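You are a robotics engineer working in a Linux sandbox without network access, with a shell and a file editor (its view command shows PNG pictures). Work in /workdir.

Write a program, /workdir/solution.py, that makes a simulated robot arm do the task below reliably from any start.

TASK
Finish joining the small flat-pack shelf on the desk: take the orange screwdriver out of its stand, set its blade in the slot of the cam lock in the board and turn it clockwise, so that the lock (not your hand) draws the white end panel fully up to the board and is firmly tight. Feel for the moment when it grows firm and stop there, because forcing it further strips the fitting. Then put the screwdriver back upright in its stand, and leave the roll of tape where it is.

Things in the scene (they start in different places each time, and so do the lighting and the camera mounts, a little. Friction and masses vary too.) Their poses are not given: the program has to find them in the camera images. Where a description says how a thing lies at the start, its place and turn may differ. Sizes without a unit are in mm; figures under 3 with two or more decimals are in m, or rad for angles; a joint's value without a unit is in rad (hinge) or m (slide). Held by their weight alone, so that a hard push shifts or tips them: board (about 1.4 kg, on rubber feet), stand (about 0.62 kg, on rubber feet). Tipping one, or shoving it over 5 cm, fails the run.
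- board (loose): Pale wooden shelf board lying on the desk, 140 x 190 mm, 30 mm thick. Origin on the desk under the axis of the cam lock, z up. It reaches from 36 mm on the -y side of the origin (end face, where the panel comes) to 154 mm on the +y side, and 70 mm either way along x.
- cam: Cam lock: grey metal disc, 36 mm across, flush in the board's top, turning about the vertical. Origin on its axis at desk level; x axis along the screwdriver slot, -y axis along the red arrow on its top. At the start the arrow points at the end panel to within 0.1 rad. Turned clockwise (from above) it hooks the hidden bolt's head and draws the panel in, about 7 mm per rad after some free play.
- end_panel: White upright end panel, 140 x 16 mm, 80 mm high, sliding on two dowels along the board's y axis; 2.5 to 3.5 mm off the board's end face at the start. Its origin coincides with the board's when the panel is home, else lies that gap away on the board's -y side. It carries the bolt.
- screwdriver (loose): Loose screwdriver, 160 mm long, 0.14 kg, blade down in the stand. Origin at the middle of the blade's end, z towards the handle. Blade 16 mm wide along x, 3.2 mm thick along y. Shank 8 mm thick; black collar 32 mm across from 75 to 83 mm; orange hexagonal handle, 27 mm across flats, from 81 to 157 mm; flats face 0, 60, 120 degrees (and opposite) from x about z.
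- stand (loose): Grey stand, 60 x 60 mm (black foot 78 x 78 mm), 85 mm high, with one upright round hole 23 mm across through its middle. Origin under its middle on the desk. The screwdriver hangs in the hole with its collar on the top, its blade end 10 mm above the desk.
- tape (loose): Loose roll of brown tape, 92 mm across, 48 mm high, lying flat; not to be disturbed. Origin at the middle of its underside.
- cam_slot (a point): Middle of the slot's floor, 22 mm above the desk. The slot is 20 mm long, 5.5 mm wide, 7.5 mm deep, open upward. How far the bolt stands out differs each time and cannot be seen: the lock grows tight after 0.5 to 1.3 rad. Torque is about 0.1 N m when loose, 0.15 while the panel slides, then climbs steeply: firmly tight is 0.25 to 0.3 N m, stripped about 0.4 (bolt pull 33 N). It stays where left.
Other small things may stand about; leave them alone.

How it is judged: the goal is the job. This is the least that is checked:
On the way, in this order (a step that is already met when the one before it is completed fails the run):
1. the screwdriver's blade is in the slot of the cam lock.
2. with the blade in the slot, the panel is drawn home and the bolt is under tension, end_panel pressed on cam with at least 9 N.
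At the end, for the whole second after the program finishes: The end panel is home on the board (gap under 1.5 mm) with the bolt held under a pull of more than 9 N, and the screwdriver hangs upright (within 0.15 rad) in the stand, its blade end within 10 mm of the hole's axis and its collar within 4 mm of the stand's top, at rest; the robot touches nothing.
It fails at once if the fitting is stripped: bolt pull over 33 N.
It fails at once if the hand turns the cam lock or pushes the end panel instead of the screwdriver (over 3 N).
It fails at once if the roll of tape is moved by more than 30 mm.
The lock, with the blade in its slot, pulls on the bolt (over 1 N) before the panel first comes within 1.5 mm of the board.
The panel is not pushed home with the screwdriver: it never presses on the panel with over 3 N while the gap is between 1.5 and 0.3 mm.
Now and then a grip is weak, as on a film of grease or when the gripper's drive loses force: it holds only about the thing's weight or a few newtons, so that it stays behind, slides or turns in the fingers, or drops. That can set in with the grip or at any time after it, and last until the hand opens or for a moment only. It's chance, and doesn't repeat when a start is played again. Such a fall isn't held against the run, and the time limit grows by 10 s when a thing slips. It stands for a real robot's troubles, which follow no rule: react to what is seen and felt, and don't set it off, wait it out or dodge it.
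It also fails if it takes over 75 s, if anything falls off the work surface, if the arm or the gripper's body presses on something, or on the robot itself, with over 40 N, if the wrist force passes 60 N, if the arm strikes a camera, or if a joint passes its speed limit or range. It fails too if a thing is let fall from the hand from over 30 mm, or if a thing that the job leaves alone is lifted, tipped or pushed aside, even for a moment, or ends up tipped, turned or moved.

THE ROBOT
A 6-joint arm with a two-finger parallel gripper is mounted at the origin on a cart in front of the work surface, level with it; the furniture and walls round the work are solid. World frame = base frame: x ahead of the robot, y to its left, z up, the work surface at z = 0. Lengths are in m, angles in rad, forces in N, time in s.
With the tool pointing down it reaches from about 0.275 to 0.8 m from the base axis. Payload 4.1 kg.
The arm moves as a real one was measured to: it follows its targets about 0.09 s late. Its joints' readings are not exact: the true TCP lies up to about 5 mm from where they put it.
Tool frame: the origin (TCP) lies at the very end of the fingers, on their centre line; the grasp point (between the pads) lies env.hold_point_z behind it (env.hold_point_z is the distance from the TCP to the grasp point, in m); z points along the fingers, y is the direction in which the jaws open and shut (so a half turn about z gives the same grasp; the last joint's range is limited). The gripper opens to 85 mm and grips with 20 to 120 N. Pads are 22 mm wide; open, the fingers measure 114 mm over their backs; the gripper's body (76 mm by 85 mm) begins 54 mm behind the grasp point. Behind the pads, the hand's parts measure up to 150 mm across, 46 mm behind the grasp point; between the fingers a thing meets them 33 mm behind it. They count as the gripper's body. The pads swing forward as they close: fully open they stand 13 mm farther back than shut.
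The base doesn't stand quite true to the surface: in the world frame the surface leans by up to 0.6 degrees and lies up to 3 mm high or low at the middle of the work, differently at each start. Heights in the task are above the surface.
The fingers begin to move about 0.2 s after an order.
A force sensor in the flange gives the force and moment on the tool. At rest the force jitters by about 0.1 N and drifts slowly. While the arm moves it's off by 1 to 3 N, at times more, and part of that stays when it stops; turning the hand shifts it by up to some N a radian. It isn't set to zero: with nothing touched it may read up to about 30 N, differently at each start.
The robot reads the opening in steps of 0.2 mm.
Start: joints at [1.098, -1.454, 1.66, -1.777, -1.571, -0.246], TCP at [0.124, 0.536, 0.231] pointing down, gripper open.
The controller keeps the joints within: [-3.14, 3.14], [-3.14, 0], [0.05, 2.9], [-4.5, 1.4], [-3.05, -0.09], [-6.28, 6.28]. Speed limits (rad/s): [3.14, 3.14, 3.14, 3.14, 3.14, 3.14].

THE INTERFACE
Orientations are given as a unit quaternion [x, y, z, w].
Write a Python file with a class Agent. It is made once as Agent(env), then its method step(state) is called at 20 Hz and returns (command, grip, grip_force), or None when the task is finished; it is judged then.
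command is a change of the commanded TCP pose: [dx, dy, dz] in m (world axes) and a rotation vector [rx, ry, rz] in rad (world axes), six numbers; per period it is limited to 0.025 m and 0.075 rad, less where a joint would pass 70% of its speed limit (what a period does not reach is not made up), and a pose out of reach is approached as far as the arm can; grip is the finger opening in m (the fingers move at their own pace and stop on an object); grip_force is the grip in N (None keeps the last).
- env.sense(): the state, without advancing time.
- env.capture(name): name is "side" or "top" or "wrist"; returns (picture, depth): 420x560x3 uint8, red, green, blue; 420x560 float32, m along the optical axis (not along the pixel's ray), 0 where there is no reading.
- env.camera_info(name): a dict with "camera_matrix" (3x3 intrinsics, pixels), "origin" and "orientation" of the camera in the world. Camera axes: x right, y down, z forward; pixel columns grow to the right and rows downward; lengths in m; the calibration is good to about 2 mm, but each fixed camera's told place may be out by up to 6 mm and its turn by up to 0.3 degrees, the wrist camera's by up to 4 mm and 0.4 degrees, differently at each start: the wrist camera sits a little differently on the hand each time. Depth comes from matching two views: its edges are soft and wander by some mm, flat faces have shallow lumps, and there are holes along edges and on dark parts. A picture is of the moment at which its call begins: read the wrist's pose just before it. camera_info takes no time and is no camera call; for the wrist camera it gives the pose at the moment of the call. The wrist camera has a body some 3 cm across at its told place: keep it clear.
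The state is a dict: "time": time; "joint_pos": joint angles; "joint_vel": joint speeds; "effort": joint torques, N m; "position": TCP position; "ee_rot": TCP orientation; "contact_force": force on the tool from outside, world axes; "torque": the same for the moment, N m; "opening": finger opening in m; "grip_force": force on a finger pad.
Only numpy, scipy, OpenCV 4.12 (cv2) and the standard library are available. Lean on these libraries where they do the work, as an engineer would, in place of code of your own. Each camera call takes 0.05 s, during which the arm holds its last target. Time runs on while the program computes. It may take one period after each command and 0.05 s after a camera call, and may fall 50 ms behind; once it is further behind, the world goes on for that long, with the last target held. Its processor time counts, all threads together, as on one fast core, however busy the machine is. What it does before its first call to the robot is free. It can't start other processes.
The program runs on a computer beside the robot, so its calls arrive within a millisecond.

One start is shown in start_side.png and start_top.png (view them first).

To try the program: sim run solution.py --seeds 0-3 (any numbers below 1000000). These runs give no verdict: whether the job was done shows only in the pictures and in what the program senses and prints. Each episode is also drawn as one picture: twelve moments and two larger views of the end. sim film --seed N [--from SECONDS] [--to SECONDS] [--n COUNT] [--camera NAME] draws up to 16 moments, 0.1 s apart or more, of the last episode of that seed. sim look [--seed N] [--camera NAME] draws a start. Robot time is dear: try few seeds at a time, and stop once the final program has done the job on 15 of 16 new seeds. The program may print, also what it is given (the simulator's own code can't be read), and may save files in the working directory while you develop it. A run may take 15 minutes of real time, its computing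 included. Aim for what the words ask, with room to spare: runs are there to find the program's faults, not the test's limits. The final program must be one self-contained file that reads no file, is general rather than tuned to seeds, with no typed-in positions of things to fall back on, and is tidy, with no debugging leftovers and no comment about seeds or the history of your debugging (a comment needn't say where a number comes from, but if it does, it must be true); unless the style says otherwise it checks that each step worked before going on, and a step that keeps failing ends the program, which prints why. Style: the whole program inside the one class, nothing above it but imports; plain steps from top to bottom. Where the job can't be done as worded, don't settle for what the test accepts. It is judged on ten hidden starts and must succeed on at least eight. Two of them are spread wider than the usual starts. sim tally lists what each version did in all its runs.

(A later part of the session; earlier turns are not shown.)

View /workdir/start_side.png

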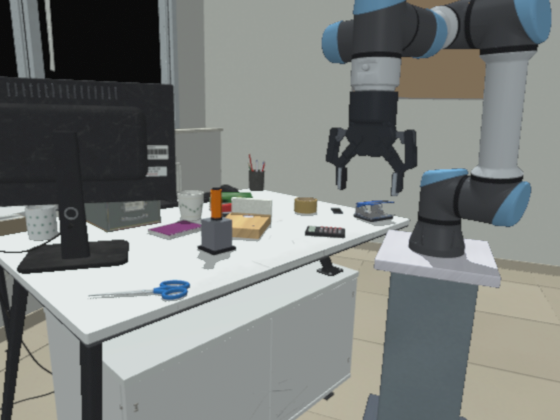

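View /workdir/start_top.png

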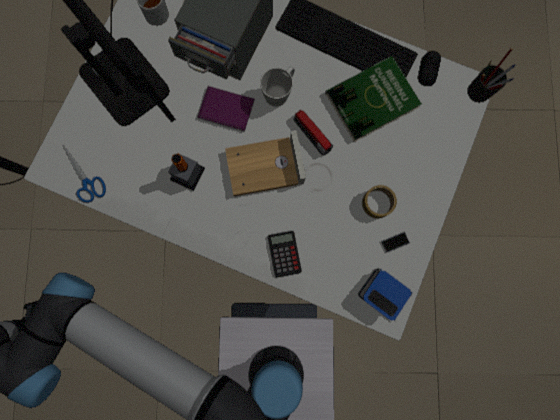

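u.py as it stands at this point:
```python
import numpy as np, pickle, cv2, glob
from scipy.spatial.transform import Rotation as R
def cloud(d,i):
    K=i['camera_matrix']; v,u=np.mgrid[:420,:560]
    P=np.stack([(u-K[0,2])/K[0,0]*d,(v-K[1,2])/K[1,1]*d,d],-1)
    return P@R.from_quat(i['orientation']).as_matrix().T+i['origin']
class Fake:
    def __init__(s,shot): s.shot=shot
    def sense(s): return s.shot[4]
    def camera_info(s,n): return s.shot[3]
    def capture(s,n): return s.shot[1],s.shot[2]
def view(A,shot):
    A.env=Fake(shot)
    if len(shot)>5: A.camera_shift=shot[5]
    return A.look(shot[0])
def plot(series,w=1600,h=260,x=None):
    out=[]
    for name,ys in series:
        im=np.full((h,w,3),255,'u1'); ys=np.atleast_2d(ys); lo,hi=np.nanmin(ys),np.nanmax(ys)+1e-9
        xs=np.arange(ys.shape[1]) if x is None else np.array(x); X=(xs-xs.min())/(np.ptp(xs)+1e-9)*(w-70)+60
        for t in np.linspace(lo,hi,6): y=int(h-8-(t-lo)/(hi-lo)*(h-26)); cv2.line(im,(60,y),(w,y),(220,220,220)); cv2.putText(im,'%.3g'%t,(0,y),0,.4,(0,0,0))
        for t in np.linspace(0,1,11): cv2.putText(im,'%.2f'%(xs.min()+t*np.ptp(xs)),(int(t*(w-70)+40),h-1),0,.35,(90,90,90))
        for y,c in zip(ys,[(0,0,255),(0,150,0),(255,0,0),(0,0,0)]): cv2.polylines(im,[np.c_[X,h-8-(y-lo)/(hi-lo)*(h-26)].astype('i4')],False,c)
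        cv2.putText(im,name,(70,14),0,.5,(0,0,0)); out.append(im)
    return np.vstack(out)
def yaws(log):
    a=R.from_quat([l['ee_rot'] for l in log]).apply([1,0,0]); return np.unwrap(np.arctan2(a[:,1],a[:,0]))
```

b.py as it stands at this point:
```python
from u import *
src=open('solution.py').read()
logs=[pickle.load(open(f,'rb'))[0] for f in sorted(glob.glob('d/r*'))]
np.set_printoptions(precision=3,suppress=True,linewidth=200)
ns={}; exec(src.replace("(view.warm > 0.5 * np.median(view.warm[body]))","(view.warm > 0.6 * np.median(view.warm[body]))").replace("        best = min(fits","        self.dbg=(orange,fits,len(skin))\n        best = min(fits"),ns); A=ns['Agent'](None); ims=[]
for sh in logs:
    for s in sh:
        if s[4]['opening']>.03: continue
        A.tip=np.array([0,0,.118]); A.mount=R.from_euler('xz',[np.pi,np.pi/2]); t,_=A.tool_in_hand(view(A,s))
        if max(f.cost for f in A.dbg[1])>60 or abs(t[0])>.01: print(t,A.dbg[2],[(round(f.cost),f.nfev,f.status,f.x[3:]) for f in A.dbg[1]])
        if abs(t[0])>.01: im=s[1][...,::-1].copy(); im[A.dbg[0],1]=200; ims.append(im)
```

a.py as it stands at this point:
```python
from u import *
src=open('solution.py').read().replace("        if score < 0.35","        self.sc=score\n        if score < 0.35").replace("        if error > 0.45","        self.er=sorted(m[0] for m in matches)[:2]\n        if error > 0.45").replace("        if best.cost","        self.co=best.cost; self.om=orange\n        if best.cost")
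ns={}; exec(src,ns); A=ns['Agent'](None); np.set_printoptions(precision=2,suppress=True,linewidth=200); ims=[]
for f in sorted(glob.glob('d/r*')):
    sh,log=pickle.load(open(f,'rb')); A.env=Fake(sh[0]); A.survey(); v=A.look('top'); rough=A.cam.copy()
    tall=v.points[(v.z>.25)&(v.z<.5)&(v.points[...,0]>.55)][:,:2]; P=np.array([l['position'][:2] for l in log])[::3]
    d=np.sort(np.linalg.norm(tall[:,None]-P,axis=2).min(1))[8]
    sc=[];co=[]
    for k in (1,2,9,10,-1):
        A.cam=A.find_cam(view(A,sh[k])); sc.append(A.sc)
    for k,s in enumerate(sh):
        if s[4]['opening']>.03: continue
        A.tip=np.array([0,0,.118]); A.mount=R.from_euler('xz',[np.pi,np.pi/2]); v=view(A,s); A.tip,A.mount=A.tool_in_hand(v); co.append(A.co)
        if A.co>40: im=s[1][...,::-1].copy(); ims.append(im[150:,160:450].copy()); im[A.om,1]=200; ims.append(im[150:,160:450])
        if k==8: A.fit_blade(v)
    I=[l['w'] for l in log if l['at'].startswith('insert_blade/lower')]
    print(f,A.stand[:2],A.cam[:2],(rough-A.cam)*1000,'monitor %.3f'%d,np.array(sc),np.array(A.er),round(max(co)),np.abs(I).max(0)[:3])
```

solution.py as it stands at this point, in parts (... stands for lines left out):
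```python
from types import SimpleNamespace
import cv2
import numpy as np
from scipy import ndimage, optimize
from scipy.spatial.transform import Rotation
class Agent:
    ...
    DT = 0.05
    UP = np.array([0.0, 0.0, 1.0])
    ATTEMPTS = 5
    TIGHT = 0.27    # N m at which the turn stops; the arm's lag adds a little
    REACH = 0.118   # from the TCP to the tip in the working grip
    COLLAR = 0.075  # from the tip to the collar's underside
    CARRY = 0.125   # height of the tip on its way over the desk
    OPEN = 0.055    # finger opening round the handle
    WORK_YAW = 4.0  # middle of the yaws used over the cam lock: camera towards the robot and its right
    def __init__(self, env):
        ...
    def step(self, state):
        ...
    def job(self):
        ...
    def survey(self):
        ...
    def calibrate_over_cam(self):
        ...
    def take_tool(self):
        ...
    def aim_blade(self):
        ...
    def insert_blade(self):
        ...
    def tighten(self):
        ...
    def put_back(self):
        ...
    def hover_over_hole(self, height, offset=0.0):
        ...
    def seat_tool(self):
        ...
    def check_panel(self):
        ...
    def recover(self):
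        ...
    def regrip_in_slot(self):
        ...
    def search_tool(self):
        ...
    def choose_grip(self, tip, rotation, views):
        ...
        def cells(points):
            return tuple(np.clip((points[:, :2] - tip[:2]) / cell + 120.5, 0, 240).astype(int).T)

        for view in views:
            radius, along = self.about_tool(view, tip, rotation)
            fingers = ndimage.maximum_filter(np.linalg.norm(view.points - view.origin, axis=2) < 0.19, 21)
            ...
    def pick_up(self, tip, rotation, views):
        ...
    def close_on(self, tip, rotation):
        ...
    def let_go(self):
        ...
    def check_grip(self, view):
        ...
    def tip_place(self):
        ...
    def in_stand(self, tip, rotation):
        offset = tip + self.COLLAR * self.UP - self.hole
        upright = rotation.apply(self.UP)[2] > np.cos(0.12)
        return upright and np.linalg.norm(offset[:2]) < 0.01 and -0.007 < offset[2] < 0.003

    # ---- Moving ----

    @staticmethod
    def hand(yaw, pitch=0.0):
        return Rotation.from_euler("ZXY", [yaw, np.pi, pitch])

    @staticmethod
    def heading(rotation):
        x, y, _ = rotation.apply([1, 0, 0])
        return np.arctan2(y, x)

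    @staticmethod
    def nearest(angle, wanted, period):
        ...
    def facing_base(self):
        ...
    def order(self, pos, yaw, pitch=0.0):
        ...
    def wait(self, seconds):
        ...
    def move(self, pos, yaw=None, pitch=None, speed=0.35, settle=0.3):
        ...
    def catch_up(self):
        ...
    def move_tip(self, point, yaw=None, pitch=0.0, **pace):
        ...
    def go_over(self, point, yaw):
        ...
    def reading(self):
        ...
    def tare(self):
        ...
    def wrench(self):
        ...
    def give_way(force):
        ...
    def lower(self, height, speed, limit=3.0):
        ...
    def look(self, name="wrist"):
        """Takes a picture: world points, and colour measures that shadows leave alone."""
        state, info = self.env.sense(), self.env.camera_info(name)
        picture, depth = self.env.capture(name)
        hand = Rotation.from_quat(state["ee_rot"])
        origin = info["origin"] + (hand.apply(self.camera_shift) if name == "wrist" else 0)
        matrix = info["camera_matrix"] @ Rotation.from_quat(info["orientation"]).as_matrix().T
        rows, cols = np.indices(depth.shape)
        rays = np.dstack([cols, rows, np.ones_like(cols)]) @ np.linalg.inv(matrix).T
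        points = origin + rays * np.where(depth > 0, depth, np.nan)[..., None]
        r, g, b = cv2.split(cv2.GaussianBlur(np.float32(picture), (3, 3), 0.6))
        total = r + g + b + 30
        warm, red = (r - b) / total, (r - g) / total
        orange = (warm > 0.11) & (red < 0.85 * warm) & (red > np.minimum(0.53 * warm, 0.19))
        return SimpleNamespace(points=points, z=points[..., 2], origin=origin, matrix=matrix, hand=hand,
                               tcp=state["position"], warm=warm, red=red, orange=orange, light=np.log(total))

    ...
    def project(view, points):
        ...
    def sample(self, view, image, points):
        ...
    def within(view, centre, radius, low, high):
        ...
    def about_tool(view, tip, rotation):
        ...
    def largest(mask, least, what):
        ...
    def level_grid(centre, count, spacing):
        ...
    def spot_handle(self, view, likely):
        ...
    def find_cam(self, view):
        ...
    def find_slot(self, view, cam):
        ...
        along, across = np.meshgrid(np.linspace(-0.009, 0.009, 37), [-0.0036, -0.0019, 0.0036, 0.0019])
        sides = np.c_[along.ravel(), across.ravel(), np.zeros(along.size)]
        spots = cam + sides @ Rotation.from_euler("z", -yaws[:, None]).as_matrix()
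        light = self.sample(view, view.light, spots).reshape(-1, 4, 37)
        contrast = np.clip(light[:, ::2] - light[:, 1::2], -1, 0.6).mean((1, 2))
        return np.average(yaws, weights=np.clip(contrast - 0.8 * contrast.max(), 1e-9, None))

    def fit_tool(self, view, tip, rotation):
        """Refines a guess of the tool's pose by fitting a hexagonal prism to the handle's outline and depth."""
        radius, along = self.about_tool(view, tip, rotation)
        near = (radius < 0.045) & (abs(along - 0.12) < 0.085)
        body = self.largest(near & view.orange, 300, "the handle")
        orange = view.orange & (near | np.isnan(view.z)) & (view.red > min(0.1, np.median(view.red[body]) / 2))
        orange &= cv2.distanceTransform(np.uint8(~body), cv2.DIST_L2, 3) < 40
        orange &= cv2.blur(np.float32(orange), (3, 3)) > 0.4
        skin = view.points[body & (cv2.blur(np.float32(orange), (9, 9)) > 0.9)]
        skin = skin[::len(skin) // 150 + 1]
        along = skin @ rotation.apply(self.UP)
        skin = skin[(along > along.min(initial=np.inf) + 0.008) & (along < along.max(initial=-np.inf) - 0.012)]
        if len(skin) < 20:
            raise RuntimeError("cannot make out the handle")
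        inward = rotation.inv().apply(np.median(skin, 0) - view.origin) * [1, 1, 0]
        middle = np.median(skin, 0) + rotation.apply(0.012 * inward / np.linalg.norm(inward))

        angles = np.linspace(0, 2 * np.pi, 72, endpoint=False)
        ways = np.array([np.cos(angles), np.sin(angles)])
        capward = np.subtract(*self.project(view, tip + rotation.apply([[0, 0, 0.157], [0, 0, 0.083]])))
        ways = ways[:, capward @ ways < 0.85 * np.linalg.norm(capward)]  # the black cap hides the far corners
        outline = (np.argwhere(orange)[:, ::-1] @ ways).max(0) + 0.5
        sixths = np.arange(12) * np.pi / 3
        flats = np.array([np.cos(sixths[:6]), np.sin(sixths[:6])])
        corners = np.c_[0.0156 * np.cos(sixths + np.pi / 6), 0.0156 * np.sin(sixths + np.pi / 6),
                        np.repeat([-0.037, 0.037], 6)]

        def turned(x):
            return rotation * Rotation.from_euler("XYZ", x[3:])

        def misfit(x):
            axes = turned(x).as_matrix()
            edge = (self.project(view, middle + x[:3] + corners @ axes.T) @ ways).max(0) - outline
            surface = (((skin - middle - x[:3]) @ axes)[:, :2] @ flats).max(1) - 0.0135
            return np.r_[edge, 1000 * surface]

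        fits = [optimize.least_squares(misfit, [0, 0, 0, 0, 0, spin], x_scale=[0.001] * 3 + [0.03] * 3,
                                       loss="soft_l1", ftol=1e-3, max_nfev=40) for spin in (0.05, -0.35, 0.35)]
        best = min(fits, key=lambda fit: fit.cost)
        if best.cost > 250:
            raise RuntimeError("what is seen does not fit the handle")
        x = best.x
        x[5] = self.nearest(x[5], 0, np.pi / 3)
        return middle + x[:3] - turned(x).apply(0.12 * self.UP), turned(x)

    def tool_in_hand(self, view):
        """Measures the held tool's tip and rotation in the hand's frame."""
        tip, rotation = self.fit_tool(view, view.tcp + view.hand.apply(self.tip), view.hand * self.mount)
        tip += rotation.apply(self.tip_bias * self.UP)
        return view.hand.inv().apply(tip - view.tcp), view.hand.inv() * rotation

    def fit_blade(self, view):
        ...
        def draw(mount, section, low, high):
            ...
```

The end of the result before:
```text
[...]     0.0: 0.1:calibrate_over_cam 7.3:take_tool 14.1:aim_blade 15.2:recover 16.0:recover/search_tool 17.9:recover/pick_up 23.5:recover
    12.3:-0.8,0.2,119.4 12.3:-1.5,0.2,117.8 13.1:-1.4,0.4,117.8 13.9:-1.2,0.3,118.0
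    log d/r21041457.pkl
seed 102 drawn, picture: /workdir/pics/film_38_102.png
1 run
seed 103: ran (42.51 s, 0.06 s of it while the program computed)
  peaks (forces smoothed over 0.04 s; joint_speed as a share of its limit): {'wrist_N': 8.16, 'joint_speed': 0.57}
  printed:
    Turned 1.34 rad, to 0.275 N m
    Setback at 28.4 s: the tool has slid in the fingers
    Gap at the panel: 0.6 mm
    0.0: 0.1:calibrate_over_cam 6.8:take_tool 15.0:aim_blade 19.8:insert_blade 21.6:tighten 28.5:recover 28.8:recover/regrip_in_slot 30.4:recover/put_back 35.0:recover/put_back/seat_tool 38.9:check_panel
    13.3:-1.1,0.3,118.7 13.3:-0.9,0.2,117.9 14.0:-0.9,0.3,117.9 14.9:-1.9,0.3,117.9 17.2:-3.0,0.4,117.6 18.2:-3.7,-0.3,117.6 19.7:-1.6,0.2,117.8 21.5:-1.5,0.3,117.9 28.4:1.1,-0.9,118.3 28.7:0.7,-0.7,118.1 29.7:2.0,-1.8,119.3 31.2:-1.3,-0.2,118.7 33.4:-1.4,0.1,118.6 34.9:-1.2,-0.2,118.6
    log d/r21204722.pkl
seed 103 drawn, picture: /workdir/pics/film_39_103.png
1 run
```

```bash
cd /workdir; cat > a.py <<'E'
from u import *
src=open('solution.py').read().replace("        if best.cost","        self.co=best.cost; self.om=orange\n        if best.cost")
ns={}; exec(src,ns); A=ns['Agent'](None); np.set_printoptions(precision=2,suppress=True,linewidth=200)
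sh,log=pickle.load(open('d/r21041457.pkl','rb')); v=view(A,sh[-4]); im=sh[-4][1][...,::-1].copy(); im[v.orange,1]=200
top=np.hstack([sh[-5][1][...,::-1],sh[-4][1][...,::-1],im]); print([ (s[4]['time'],s[4]['opening']) for s in sh[-6:]])
sh,log=pickle.load(open('d/r21204722.pkl','rb')); a=[];b=[]
for s in sh[8:15]:
    A.tip=np.array([0,0,.118]); A.mount=R.from_euler('xz',[np.pi,np.pi/2]); v=view(A,s); t,m=A.tool_in_hand(v); print(s[4]['time'],t*1000,A.co)
    im=s[1][...,::-1].copy(); a.append(cv2.resize(im[180:,240:360],None,fx=2,fy=2)); im[A.om,1]=200; b.append(cv2.resize(im[180:,240:360],None,fx=2,fy=2))
cv2.imwrite('m.png',np.vstack([top,np.hstack(a),np.hstack(b)]))
E
python3 a.py
```

View /workdir/m.png

```text
[(16.85, 0.055016), (17.7, 0.055016), (23.4333, 0.027968), (23.7833, 0.027968), (24.1333, 0.027968), (24.4833, 0.027968)]
17.2 [ -2.99   0.42 118.34] 15.846648884902647
18.25 [ -3.74  -0.31 118.26] 15.532178116268552
19.7083 [ -1.63   0.17 118.47] 7.698536468506088
21.5083 [ -1.47   0.3  118.58] 8.368692995101407
28.3583 [  1.14  -0.93 119.  ] 49.69246351029135
28.7083 [  0.65  -0.66 118.83] 48.47248705020642
29.7083 [  1.98  -1.76 119.94] 58.82487877258535
```

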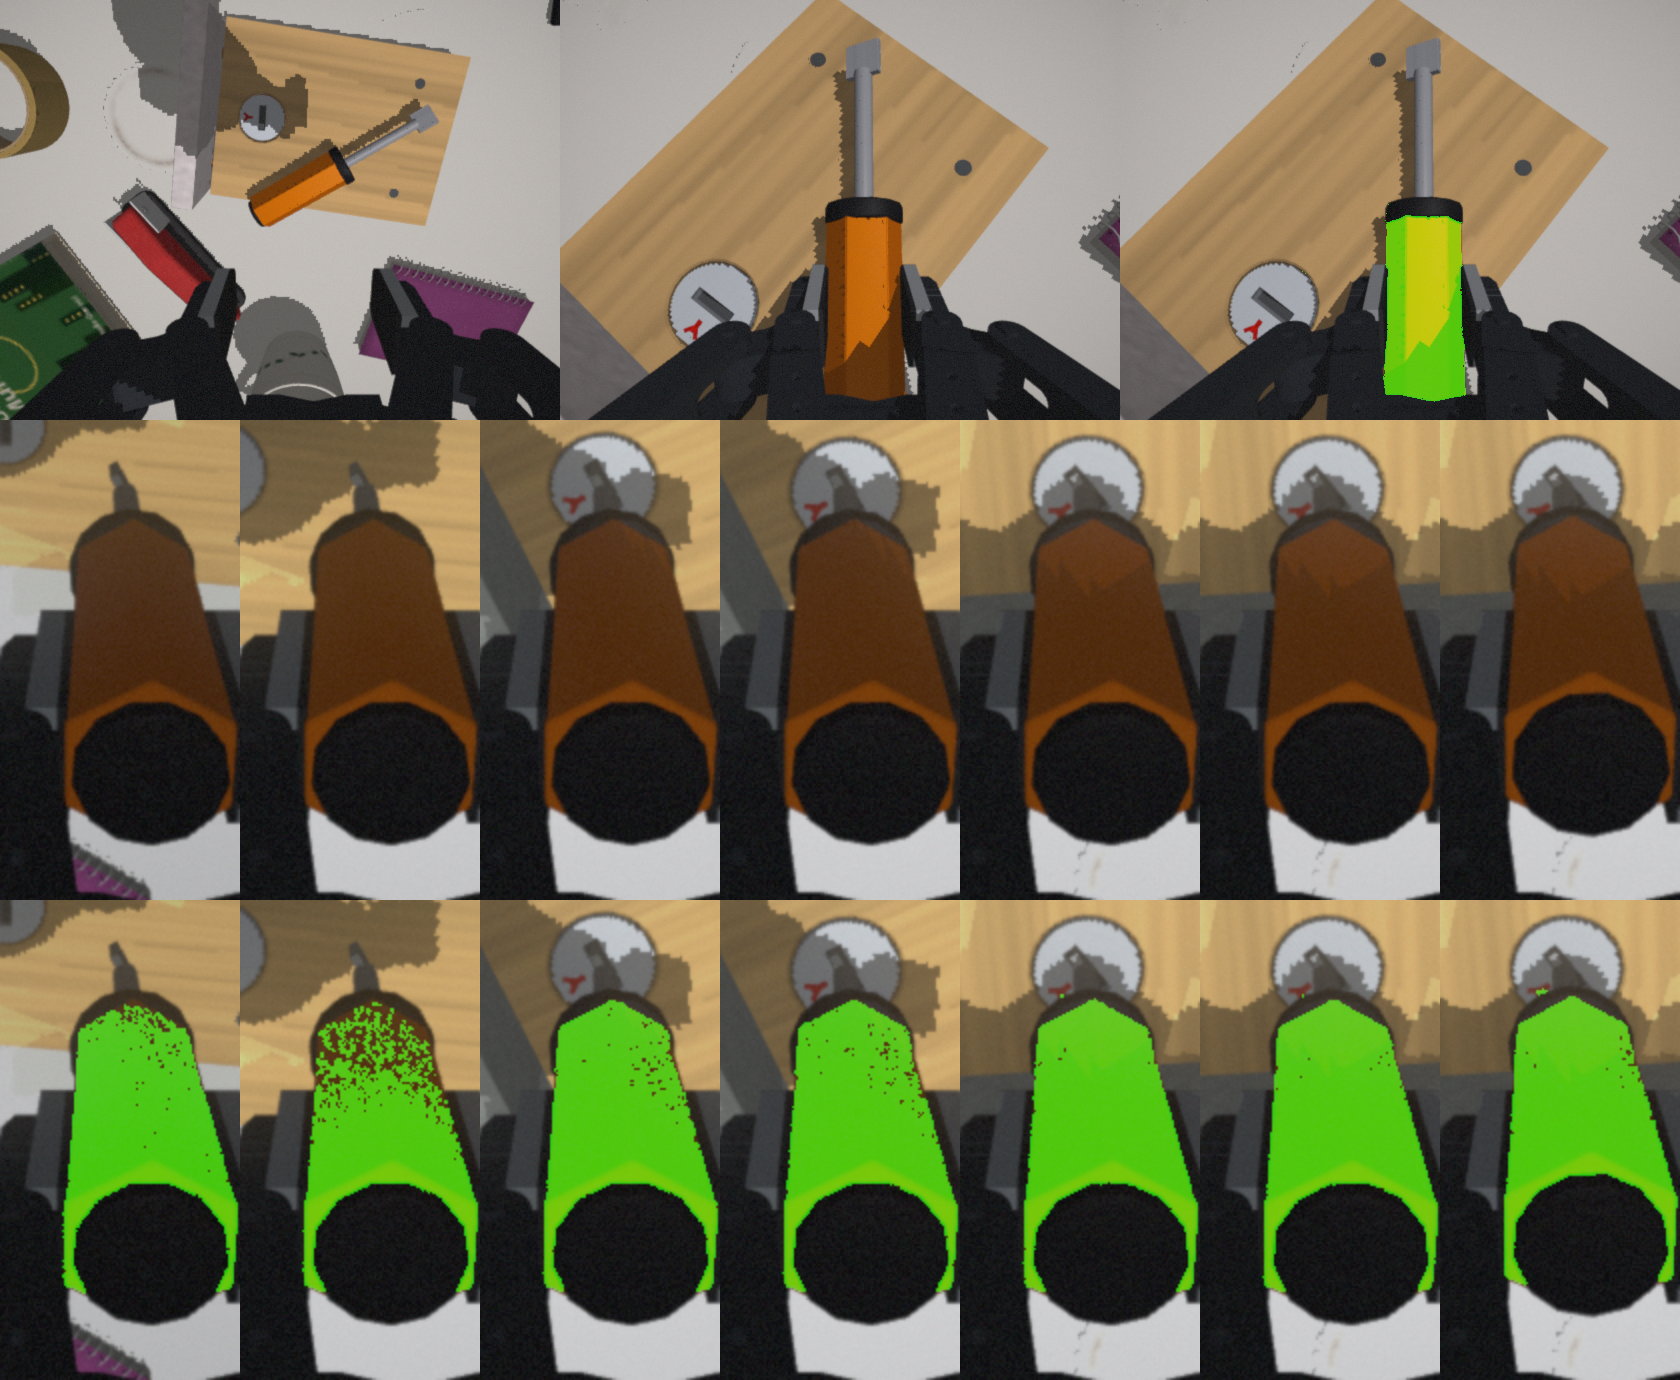

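```bash
cd /workdir; cat > b.py <<'E'
from u import *
src=open('solution.py').read().replace("        if best.cost","        self.f=fits; self.om=orange\n        if 0 and best.cost")
ns={}; exec(src,ns); A=ns['Agent'](None); np.set_printoptions(precision=2,suppress=True,linewidth=200)
sh,log=pickle.load(open('d/r21041457.pkl','rb')); v=view(A,sh[-4])
for sp in (0,.3,.6):
    r=R.align_vectors([.53,-.85,-.04],[0,0,1])[0]*R.from_euler('z',sp)
    t,r=A.fit_tool(v,np.array([.552,.11,.047]),r); print(t*1000,r.apply([0,0,1]),[(round(f.cost),f.nfev) for f in A.f])
print(A.f[0].fun)
im=sh[-4][1][...,::-1].copy(); im[A.om,1]=200
cv2.imwrite('m.png',np.hstack([im,cv2.applyColorMap(np.clip((sh[-4][2]-.1)/.15*255,0,255).astype('u1'),cv2.COLORMAP_TURBO)]))
E
python3 b.py
```

View /workdir/m.png

```text
[550.43 112.46  50.37] [ 0.53 -0.84 -0.08] [(277, 9), (277, 10), (277, 18)]
[550.44 112.46  50.34] [ 0.53 -0.84 -0.08] [(277, 12), (277, 12), (277, 13)]
[550.44 112.46  50.39] [ 0.53 -0.84 -0.08] [(277, 9), (277, 16), (277, 12)]
[-0.27  1.46  3.18  4.87  6.52  8.12  9.65 11.11 12.47 14.44 17.28 19.99 19.63 18.66 17.55 16.17 14.67 13.05 11.33  9.51  7.63  5.68  3.29  0.65  0.62  0.98  1.33  1.67  1.98  2.15  2.23  2.3   2.34
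  2.36  2.36  2.34  2.29  1.81  0.04 -0.66 -0.44 -0.23  0.25  0.41  0.57  0.72  1.04  1.17  1.23  1.27  1.3   1.31  1.32  1.3   1.28  1.24  1.19  1.12  1.04 -2.46 -0.29  0.19  0.04 -0.52 -0.8   0.13
 -0.54 -0.44 -0.31 -0.55  0.08  0.31  0.78  0.45 -0.69 -0.89  0.08 -0.98 -0.12 -0.06  0.21 -0.2  -0.37  0.87 -0.18  0.06 -0.02  0.85  0.07  0.26  0.07 -0.49  0.42  0.46  0.22  0.5   0.71 -0.52  0.47
 -0.07  0.59 -0.24  0.13  0.67  0.94 -0.17  1.07  0.4   0.86  0.31  0.44  0.95  0.32  0.36 -0.22  1.13  0.74  0.02  0.66 -0.25  0.34  0.28  0.48  0.81  0.59  0.87  1.35  0.35  0.68  0.4   0.05  0.69
  0.55  0.54  0.66  0.6   1.69  0.26  1.35  0.96  0.74  2.46  1.3   1.23  0.42  0.25  1.27  2.25  1.67  1.09  2.4   0.73 -0.26  1.16  1.8   0.64  0.35  1.54  1.41]
```

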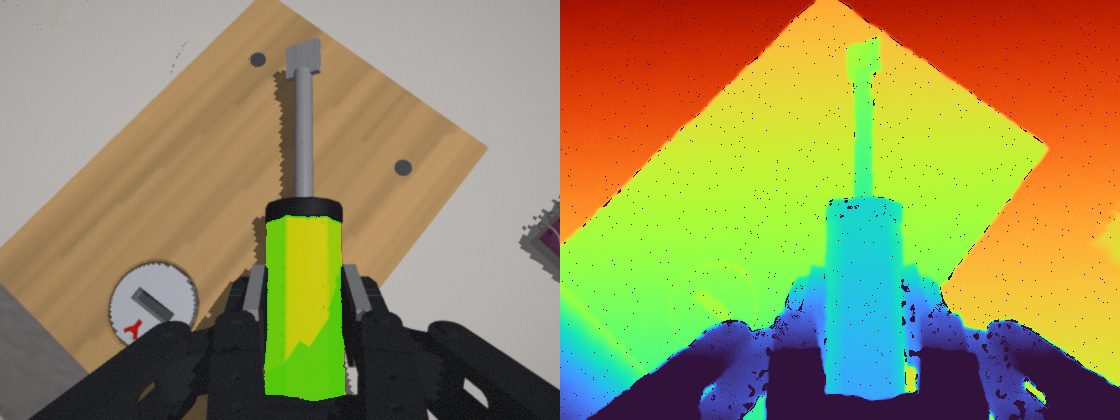

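```bash
cd /workdir; cp solution.py prev.py; python3 - <<'E'
s=open('solution.py').read()
def rep(a,b):
    global s
    assert s.count(a)==1,a
    s=s.replace(a,b)
a=s.index('        body = self.largest(near & view.orange'); b=s.index('        skin = view.points[body &')
s=s[:a]+'''        body = self.largest(near & view.orange, 300, "the handle")
        reach = cv2.distanceTransform(np.uint8(~body), cv2.DIST_L2, 3) < 40
        wood = view.hue[reach & ~near & (view.warm > 0.14) & (view.hue < 0.53)]
        hue = np.percentile(wood, 95) + 0.02 if len(wood) > 300 else 0.45  # glare dulls the handle towards the wood's hue
        orange = (view.warm > 0.11) & (view.hue < 0.85) & ((view.hue > hue) | view.orange)
        orange &= reach & (near | np.isnan(view.z)) & (view.red > min(0.1, np.median(view.red[body]) / 2))
        orange &= cv2.blur(np.float32(orange), (3, 3)) > 0.4
        orange &= self.largest(ndimage.binary_closing(orange) | orange, 300, "the handle")
'''+s[b:]
a=s.index('        ways = ways[:, capward'); b=s.index('        sixths = ')
s=s[:a]+'''        pixels = np.argwhere(orange)[:, ::-1]
        extremes = pixels[(pixels @ ways).argmax(0)]
        hidden = ndimage.maximum_filter(view.distance < 0.1, 13, mode="constant", cval=True)  # by the palm or the frame
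        seen = ~hidden[extremes[:, 1], extremes[:, 0]] & (capward @ ways < CAPW * np.linalg.norm(capward))  # or the cap
        ways, outline = ways[:, seen], (extremes * ways.T).sum(1)[seen] + 0.5
'''+s[b:]
rep("np.linalg.norm(view.points - view.origin, axis=2) < 0.19","view.distance < 0.19")
a=s.index('        orange = (warm > 0.11) &'); b=s.index('    @staticmethod',a)
s=s[:a]+'''        hue = red / np.maximum(warm, 0.01)  # 0 yellow, 1 red
        orange = (warm > 0.11) & (hue < 0.85) & ((hue > 0.53) | (red > 0.19))
        return SimpleNamespace(points=points, z=points[..., 2], distance=np.linalg.norm(points - origin, axis=2),
                               origin=origin, matrix=matrix, hand=hand, tcp=state["position"],
                               warm=warm, red=red, hue=hue, orange=orange, light=np.log(total))

'''+s[b:]
open('solution.py','w').write(s)
E
cat > a.py <<'E'
from u import *
import sys
np.set_printoptions(precision=1,suppress=True,linewidth=220)
files=sorted(glob.glob('old/r20[3-9]*'))+['d/r21204722.pkl','old/r18921683.pkl','old/r18828549.pkl']
src=open(sys.argv[1]).read().replace('CAPW',sys.argv[2]).replace("        if best.cost","        self.co=best.cost\n        if best.cost")
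ns={}; exec(src,ns); A=ns['Agent'](None); out=[]
for f in files:
    sh=pickle.load(open(f,'rb'))[0]; T=[]; C=[]
    for s in sh[:15]:
        if s[4]['opening']>.03: continue
        A.tip=np.array([0,0,.118]); A.mount=R.from_euler('xz',[np.pi,np.pi/2]); t,m=A.tool_in_hand(view(A,s)); T.append(t*1000); C.append(A.co)
        if len(T)==1: m0=m
    v=view(A,sh[3]); t,r=A.fit_tool(v,v.tcp-[0,0,.2],R.identity())
    v2=view(A,sh[4]); d=(A.heading(r)-A.heading(v2.hand*m0)+np.pi/6)%(np.pi/3)-np.pi/6; e=t-v2.tcp-v2.hand.apply(T[0]/1000)
    out.append([*np.ptp(T,axis=0),np.mean(T,0)[2],max(C),A.co,d*100,np.linalg.norm(e[:2])*1000])
print(sys.argv[1:]); print(np.array(out).T)
sh,log=pickle.load(open('d/r21041457.pkl','rb')); v=view(A,sh[-4])
try: print(A.fit_tool(v,np.array([.552,.11,.047]),R.align_vectors([.53,-.85,-.04],[0,0,1])[0])[0]*1000,A.co)
except RuntimeError as e: print(e)
E
export OMP_NUM_THREADS=1; python3 a.py prev.py 0 >o1 & python3 a.py solution.py 0.85 >o2 & python3 a.py solution.py 0.7 >o3 & python3 a.py solution.py 0.5 > o4; wait; cat o1 o2 o3 o4
```

```text
['prev.py', '0']
[[  0.6   1.8   0.9   1.5   1.4   2.8   0.8   0.8   1.    0.8   0.7   0.8   5.7   2.4   0.6]
 [  0.3   0.7   0.6   0.6   0.2   1.2   1.1   0.5   0.5   0.9   0.7   0.5   2.2   1.2   0.5]
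 [  0.3   0.5   0.4   0.5   0.5   0.4   0.3   0.3   0.6   0.3   0.3   0.4   1.7   0.6   0.3]
 [119.3 118.6 119.5 119.  118.8 118.8 120.3 118.6 118.2 118.8 119.  118.8 118.7 119.8 119.6]
 [ 11.1  12.9  10.8   9.5  10.1  41.8  15.6  11.3  10.1  11.    8.6  12.8  58.8  36.    9.9]
 [  8.2  13.8   9.6   9.5  13.4  13.   12.3  13.3  12.4  14.5  14.8  17.4  13.9  13.   17.4]
 [ -1.4  -0.4  -2.1   0.6   0.5   0.2  -0.5   0.3   2.5  -1.   -0.8   0.4   0.4  -1.3  -0.7]
 [  0.3   0.7   1.1   1.    0.6   1.    0.6   1.1   0.3   0.9   0.5   1.    0.9   0.3   0.9]]
what is seen does not fit the handle
['solution.py', '0.85']
[[  0.7   0.8   0.5   1.4   1.3   3.    0.9   0.7   1.2   0.6   0.8   0.9   1.1   5.3   0.7]
 [  0.5   0.5   0.6   0.6   0.2   1.7   1.    0.4   0.4   0.7   0.7   0.6   0.9   0.7   0.4]
 [  0.5   0.5   0.5   0.4   0.6   0.4   0.4   0.4   0.8   0.4   0.5   0.4   0.9   5.5   0.5]
 [119.3 118.7 119.4 119.  118.8 118.9 119.7 118.8 118.4 118.8 119.  119.1 118.7 122.2 119.4]
 [  9.8   8.7  10.8   9.   10.1  39.6  13.1  10.    9.3   9.6   8.5  11.7   8.4  26.   10.2]
 [  8.   30.1  28.3  23.6  28.3  29.6  24.9  13.1  12.4  13.7  14.8  35.9  27.5  15.   33. ]
 [ -2.1  -0.3  -2.5   1.    0.8   0.2   0.7   0.4   3.1  -0.4  -0.5  -0.3   0.9  -2.5   1.8]
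 [  0.3   2.3   2.8   2.6   1.8   1.5   2.5   1.    0.3   0.8   0.6   1.2   2.6   4.2   2.8]]
[550.9 112.5  44.8] 10.906940772076755
['solution.py', '0.7']
[[  0.8   0.8   0.6   1.4   1.4   3.    0.9   0.9   1.2   0.7   0.9   0.7   1.3   4.1   0.7]
 [  0.4   0.5   0.6   0.6   0.2   1.8   1.    0.4   0.3   0.7   0.7   0.6   0.9   0.5   0.4]
 [  0.6   0.5   0.5   0.5   0.5   0.5   0.5   0.8   0.8   0.4   0.5   0.6   1.    4.3   0.5]
 [119.3 118.7 119.6 119.1 118.9 119.  119.8 118.7 118.5 119.  119.1 119.1 118.7 121.6 119.5]
 [  9.7   8.7  10.    8.6   9.7  39.5  13.   10.    9.1   9.5   7.8  11.6   8.4  23.1   9.6]
 [  7.7  15.   16.1  13.   16.   16.6  15.9  13.   12.1  12.7  13.7  25.3  14.4  12.1  22.8]
 [ -2.2  -0.3  -2.7   0.5   0.4   0.1  -1.8   0.4   2.1  -0.3  -1.4  -1.8   0.8  -1.3  -0.6]
 [  0.4   1.1   2.    1.6   0.8   1.1   2.2   1.    0.2   0.8   0.7   0.8   1.5   3.5   2.1]]
[550.9 112.5  44.8] 10.906940772076755
['solution.py', '0.5']
[[  1.1   1.    0.7   1.3   1.4   2.8   0.9   0.9   1.2   1.3   1.    1.    1.4   1.8   0.6]
 [  0.4   0.5   0.6   0.6   0.2   1.9   1.    0.5   0.3   0.7   0.7   0.5   0.9   0.4   0.4]
 [  0.9   0.9   0.7   0.7   0.6   0.7   0.7   1.    1.4   0.8   0.5   0.8   1.2   2.4   0.5]
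 [119.2 118.4 119.9 118.9 118.9 119.1 119.9 118.6 118.7 119.  119.2 119.1 118.4 120.4 119.8]
 [  9.7   8.4   9.4   8.6   9.6  39.5  12.9  10.    9.    9.6   7.5  11.5   8.1  16.4   9.2]
 [  7.3  13.5   8.3   8.1  13.1  12.1  10.8  12.6  11.8  12.2  13.4  17.7  13.   11.7  16.4]
 [ -1.8  -0.3  -3.    1.2   1.4  -0.9  -1.7   0.5   1.3  -0.3  -1.7  -1.6   1.1   0.4  -0.2]
 [  0.6   1.1   1.5   1.5   0.6   1.1   2.    0.9   0.4   1.    0.5   0.8   1.8   1.3   1.4]]
[550.9 112.5  44.8] 10.906940772076755
```

```bash
cd /workdir; python3 - <<'E'
s=open('solution.py').read()
def rep(a,b):
    global s
    assert s.count(a)==1,a
    s=s.replace(a,b)
rep('''        orange &= self.largest(ndimage.binary_closing(orange) | orange, 300, "the handle")
''','''        orange &= self.largest(ndimage.binary_closing(orange) | orange, 300, "the handle") | ~(along < 0.12)
''')
open('solution.py','w').write(s)
E
export OMP_NUM_THREADS=1; python3 a.py solution.py 0.85 >o2 ; cat o2
cat > b.py <<'E'
from u import *
src=open('solution.py').read().replace('CAPW','0.85').replace("        if best.cost","        self.co=best.cost; self.om=orange; self.ex=extremes[seen]; self.h=hue\n        if best.cost")
ns={}; exec(src,ns); A=ns['Agent'](None); a=[];b=[]
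for f,ks in (('old/r18921683.pkl',[5,8,9,10,12]),('old/r20445657.pkl',[14,15])):
  sh=pickle.load(open(f,'rb'))[0]
  for k in ks:
    s=sh[k]; A.tip=np.array([0,0,.118]); A.mount=R.from_euler('xz',[np.pi,np.pi/2]); v=view(A,s); t,m=A.tool_in_hand(v); print(s[4]['time'],t*1000,A.co,A.h)
    im=s[1][...,::-1].copy(); a.append(cv2.resize(im[180:,240:360],None,fx=2,fy=2)); im[A.om,1]=200; im[A.ex[:,1],A.ex[:,0]]=(0,0,255); b.append(cv2.resize(im[180:,240:360],None,fx=2,fy=2))
cv2.imwrite('m.png',np.vstack([np.hstack(a),np.hstack(b)]))
E
python3 b.py
```

View /workdir/m.png

```text
['solution.py', '0.85']
[[  0.7   0.8   0.5   1.4   1.3   3.6   0.9   0.7   1.2   0.6   0.8   0.9   3.6   2.5   0.7]
 [  0.5   0.5   0.6   0.6   0.2   2.5   1.    0.4   0.4   0.7   0.7   0.6   2.6   1.2   0.4]
 [  0.5   0.5   0.5   0.4   0.6   0.6   0.4   0.4   0.8   0.4   0.5   0.4   1.6   0.6   0.5]
 [119.3 118.7 119.4 119.  118.8 118.9 119.7 118.8 118.4 118.8 119.  119.1 118.8 119.5 119.4]
 [  9.8   8.7  10.8   9.   10.1  40.8  13.1  10.    9.3   9.6   8.5  11.7  58.7  35.5  10.2]
 [  8.3  13.8   9.6   9.5  13.4  13.   12.1  13.3  12.4  13.7  14.8  17.4  13.9  13.   17.4]
 [ -1.8  -0.8  -1.6   0.8   0.5  -0.1  -0.3  -0.    3.1  -0.4  -0.5  -0.8  -0.1  -0.4  -0.2]
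 [  0.3   0.7   1.3   1.1   0.6   1.    1.2   0.9   0.3   0.8   0.6   0.9   1.    0.3   1.1]]
[550.9 112.5  44.8] 10.906940772076755
11.675 [ -0.3838728   -0.53096659 119.48721424] 7.9015550336273845 0.45
14.9833 [  0.23618677  -0.52617262 119.81025678] 8.740495370920742 0.5223634
16.0333 [ -0.12791792  -0.59514715 119.75765202] 8.840876498598243 0.5267704
17.4917 [ -0.47288406  -0.486416   119.42664902] 6.590748790086208 0.53097236
26.3417 [  1.17710911  -1.46889979 119.82488068] 35.45232566701853 0.5371127
28.475 [ -1.23194508   0.51343501 118.86746395] 5.970067551906766 0.54626507
30.375 [ -3.89692204   2.72465153 118.48339002] 46.712125385227 0.45
```

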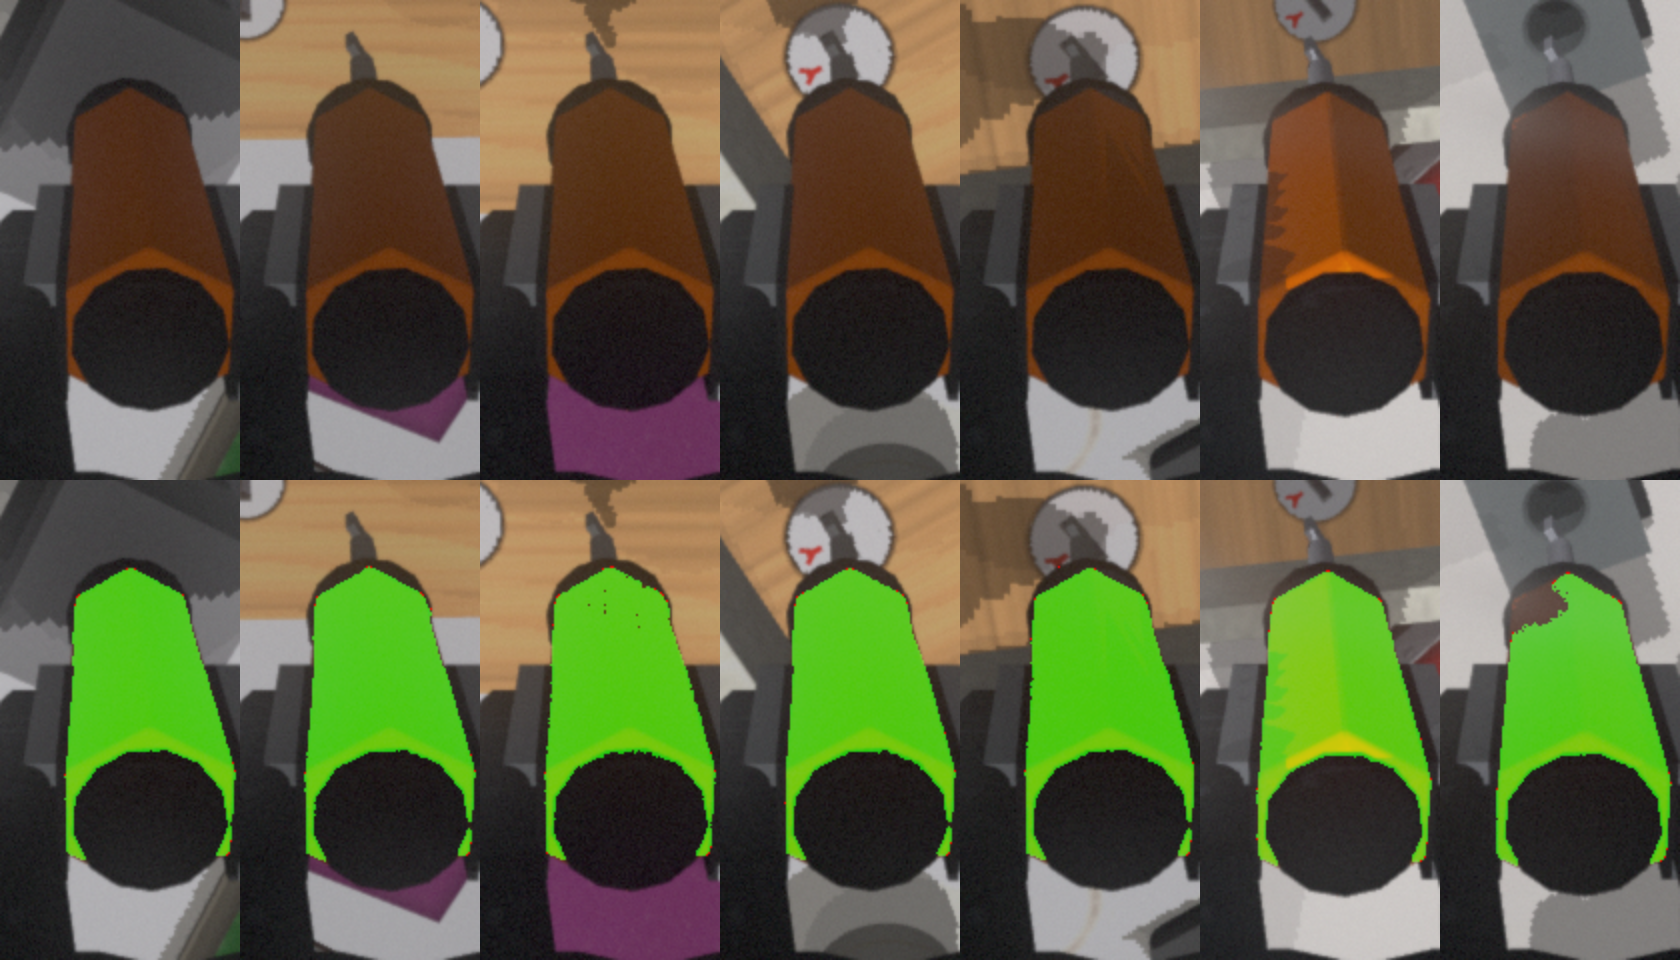

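```bash
cd /workdir; python3 - <<'E'
s=open('solution.py').read()
a=s.index('    def fit_tool'); b=s.index('    def tool_in_hand')
s=s[:a]+'''    def see_handle(self, view, tip, rotation):
        """Returns points on the handle's sides, directions in the picture, and how far the handle reaches in each."""
        radius, along = self.about_tool(view, tip, rotation)
        near = (radius < 0.045) & (abs(along - 0.12) < 0.085)
        body = self.largest(near & view.orange, 300, "the handle")
        around = cv2.distanceTransform(np.uint8(~body), cv2.DIST_L2, 3) < 40
        wood = view.hue[around & ~near & (view.warm > 0.14) & (view.hue < 0.53)]
        least_hue = np.percentile(wood, 95) + 0.02 if len(wood) > 300 else 0.45  # glare lends it the wood's hue
        orange = view.orange | ((view.warm > 0.11) & (view.hue > least_hue) & (view.hue < 0.85))
        orange &= around & (near | np.isnan(view.z)) & (view.red > min(0.1, np.median(view.red[body]) / 2))
        orange &= cv2.blur(np.float32(orange), (3, 3)) > 0.4

        inner = body & (cv2.blur(np.float32(orange), (9, 9)) > 0.9)
        if inner.sum() < 100:
            raise RuntimeError("cannot make out the handle")
        sides = view.points[inner & (along > along[inner].min() + 0.008) & (along < along[inner].max() - 0.012)]
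        if len(sides) < 30:
            raise RuntimeError("too little of the handle is in sight")

        # Only at the cap's end do parts of the outline stand apart; the cap and the palm hide others.
        capward = np.subtract(*self.project(view, tip + rotation.apply([[0, 0, 0.157], [0, 0, 0.083]])))
        pixels = np.argwhere(orange)[:, ::-1]
        joined = self.largest(orange, 200, "the handle")[orange]
        pixels = pixels[joined | (pixels @ capward > np.median(pixels @ capward))]
        angles = np.linspace(0, 2 * np.pi, 72, endpoint=False)
        ways = np.c_[np.cos(angles), np.sin(angles)]
        extremes = pixels[(pixels @ ways.T).argmax(0)]
        hidden = ndimage.maximum_filter(view.distance < 0.1, 13, mode="constant", cval=True)
        seen = ~hidden[extremes[:, 1], extremes[:, 0]] & (ways @ capward < 0.85 * np.linalg.norm(capward))
        return sides[::len(sides) // 100 + 1], ways[seen], (extremes * ways).sum(1)[seen] + 0.5

    def fit_tool(self, view, tip, rotation):
        """Refines a guess of the tool's pose by fitting a hexagonal prism to the handle's outline and depth."""
        sides, ways, outline = self.see_handle(view, tip, rotation)
        inward = rotation.inv().apply(np.median(sides, 0) - view.origin) * [1, 1, 0]
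        middle = np.median(sides, 0) + rotation.apply(0.012 * inward / np.linalg.norm(inward))
        sixths = np.arange(12) * np.pi / 3
        flats = np.array([np.cos(sixths[:6]), np.sin(sixths[:6])])
        corners = np.c_[0.0156 * np.cos(sixths + np.pi / 6), 0.0156 * np.sin(sixths + np.pi / 6),
                        np.repeat([-0.037, 0.037], 6)]

        def turned(x):
            return rotation * Rotation.from_euler("XYZ", x[3:])

        def misfit(x):
            axes = turned(x).as_matrix()
            edge = (self.project(view, middle + x[:3] + corners @ axes.T) @ ways.T).max(0) - outline
            surface = (((sides - middle - x[:3]) @ axes)[:, :2] @ flats).max(1) - 0.0135
            return np.r_[edge, 1000 * surface]  # pixels and mm

        def solve(start, loss):
            return optimize.least_squares(misfit, start, x_scale=[0.001] * 3 + [0.03] * 3, loss=loss,
                                          ftol=1e-3, max_nfev=40)

        rough = min((solve([0, 0, 0, 0, 0, spin], "soft_l1") for spin in (0.05, -0.35, 0.35)), key=lambda fit: fit.cost)
        if rough.cost > 300:
            raise RuntimeError("what is seen does not fit the handle")
        x = solve(rough.x, "arctan").x
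        x[5] = self.nearest(x[5], 0, np.pi / 3)
        return middle + x[:3] - turned(x).apply(0.12 * self.UP), turned(x)

'''+s[b:]
open('solution.py','w').write(s)
E
sed -i 's/"        if best.cost","        self.co=best.cost\\n        if best.cost"/"        if rough.cost","        self.co=rough.cost\\n        if rough.cost"/; s/replace(.CAPW.,sys.argv\[2\])/replace("arctan\\")",sys.argv[2]+"\\")")/' a.py
export OMP_NUM_THREADS=1; python3 a.py solution.py arctan >o2 & python3 a.py solution.py cauchy >o3; wait; cat o2 o3
```

```text
['solution.py', 'arctan']
[[  0.6   1.    0.5   1.4   1.2   2.    1.    0.7   1.1   0.7   0.7   0.9   1.3   1.6   0.8]
 [  0.6   0.5   0.7   0.5   0.2   0.8   1.1   0.5   0.3   0.7   0.7   0.6   1.    0.6   0.5]
 [  0.7   0.5   0.5   0.4   0.5   0.7   0.3   0.3   0.6   0.4   0.5   0.4   0.9   0.6   0.5]
 [119.4 118.7 119.4 119.  118.8 118.9 119.7 118.9 118.5 118.8 119.  119.1 118.7 119.5 119.4]
 [ 10.8   8.6  11.1  10.   11.1  41.3  13.2  10.3   9.7   9.2   9.5  13.9   8.2  10.5  12. ]
 [  7.6  14.5  10.2   8.4  13.7  14.3  10.1  11.9  10.4  14.4  13.4  17.8  13.3  12.3  17.6]
 [ -1.1  -0.2  -1.4   0.1  -1.3  -0.2  -0.5   1.    0.9  -0.    1.   -0.1   0.1   0.2  -0.7]
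 [  0.5   0.9   1.2   1.1   0.5   1.1   1.2   0.8   0.4   0.7   0.7   0.9   1.1   0.4   1.3]]
[551.  112.6  44.3] 13.469984027905054
['solution.py', 'cauchy']
[[  0.7   1.    0.5   1.4   1.2   2.2   1.    0.7   1.1   0.7   0.7   0.9   1.3   1.6   0.8]
 [  0.5   0.5   0.7   0.5   0.2   0.5   1.    0.5   0.4   0.7   0.7   0.5   1.    0.5   0.5]
 [  0.6   0.5   0.5   0.5   0.5   0.6   0.3   0.3   0.5   0.4   0.5   0.4   0.9   0.6   0.5]
 [119.3 118.7 119.4 119.  118.8 118.9 119.7 118.9 118.5 118.8 119.  119.1 118.7 119.5 119.4]
 [ 10.8   8.6  11.1  10.   11.1  41.3  13.2  10.3   9.7   9.2   9.5  13.9   8.2  10.5  12. ]
 [  7.6  14.5  10.2   8.4  13.7  14.3  10.1  11.9  10.4  14.4  13.4  17.8  13.3  12.3  17.6]
 [ -1.4  -0.2  -1.3   0.   -1.4  -0.2  -0.4   0.8   0.9  -0.3   1.   -0.2   0.1   0.2  -0.5]
 [  0.4   0.8   1.2   1.1   0.6   1.1   1.2   0.8   0.4   0.7   0.7   0.9   1.1   0.4   1.3]]
[551.  112.6  44.3] 13.469984027905054
```

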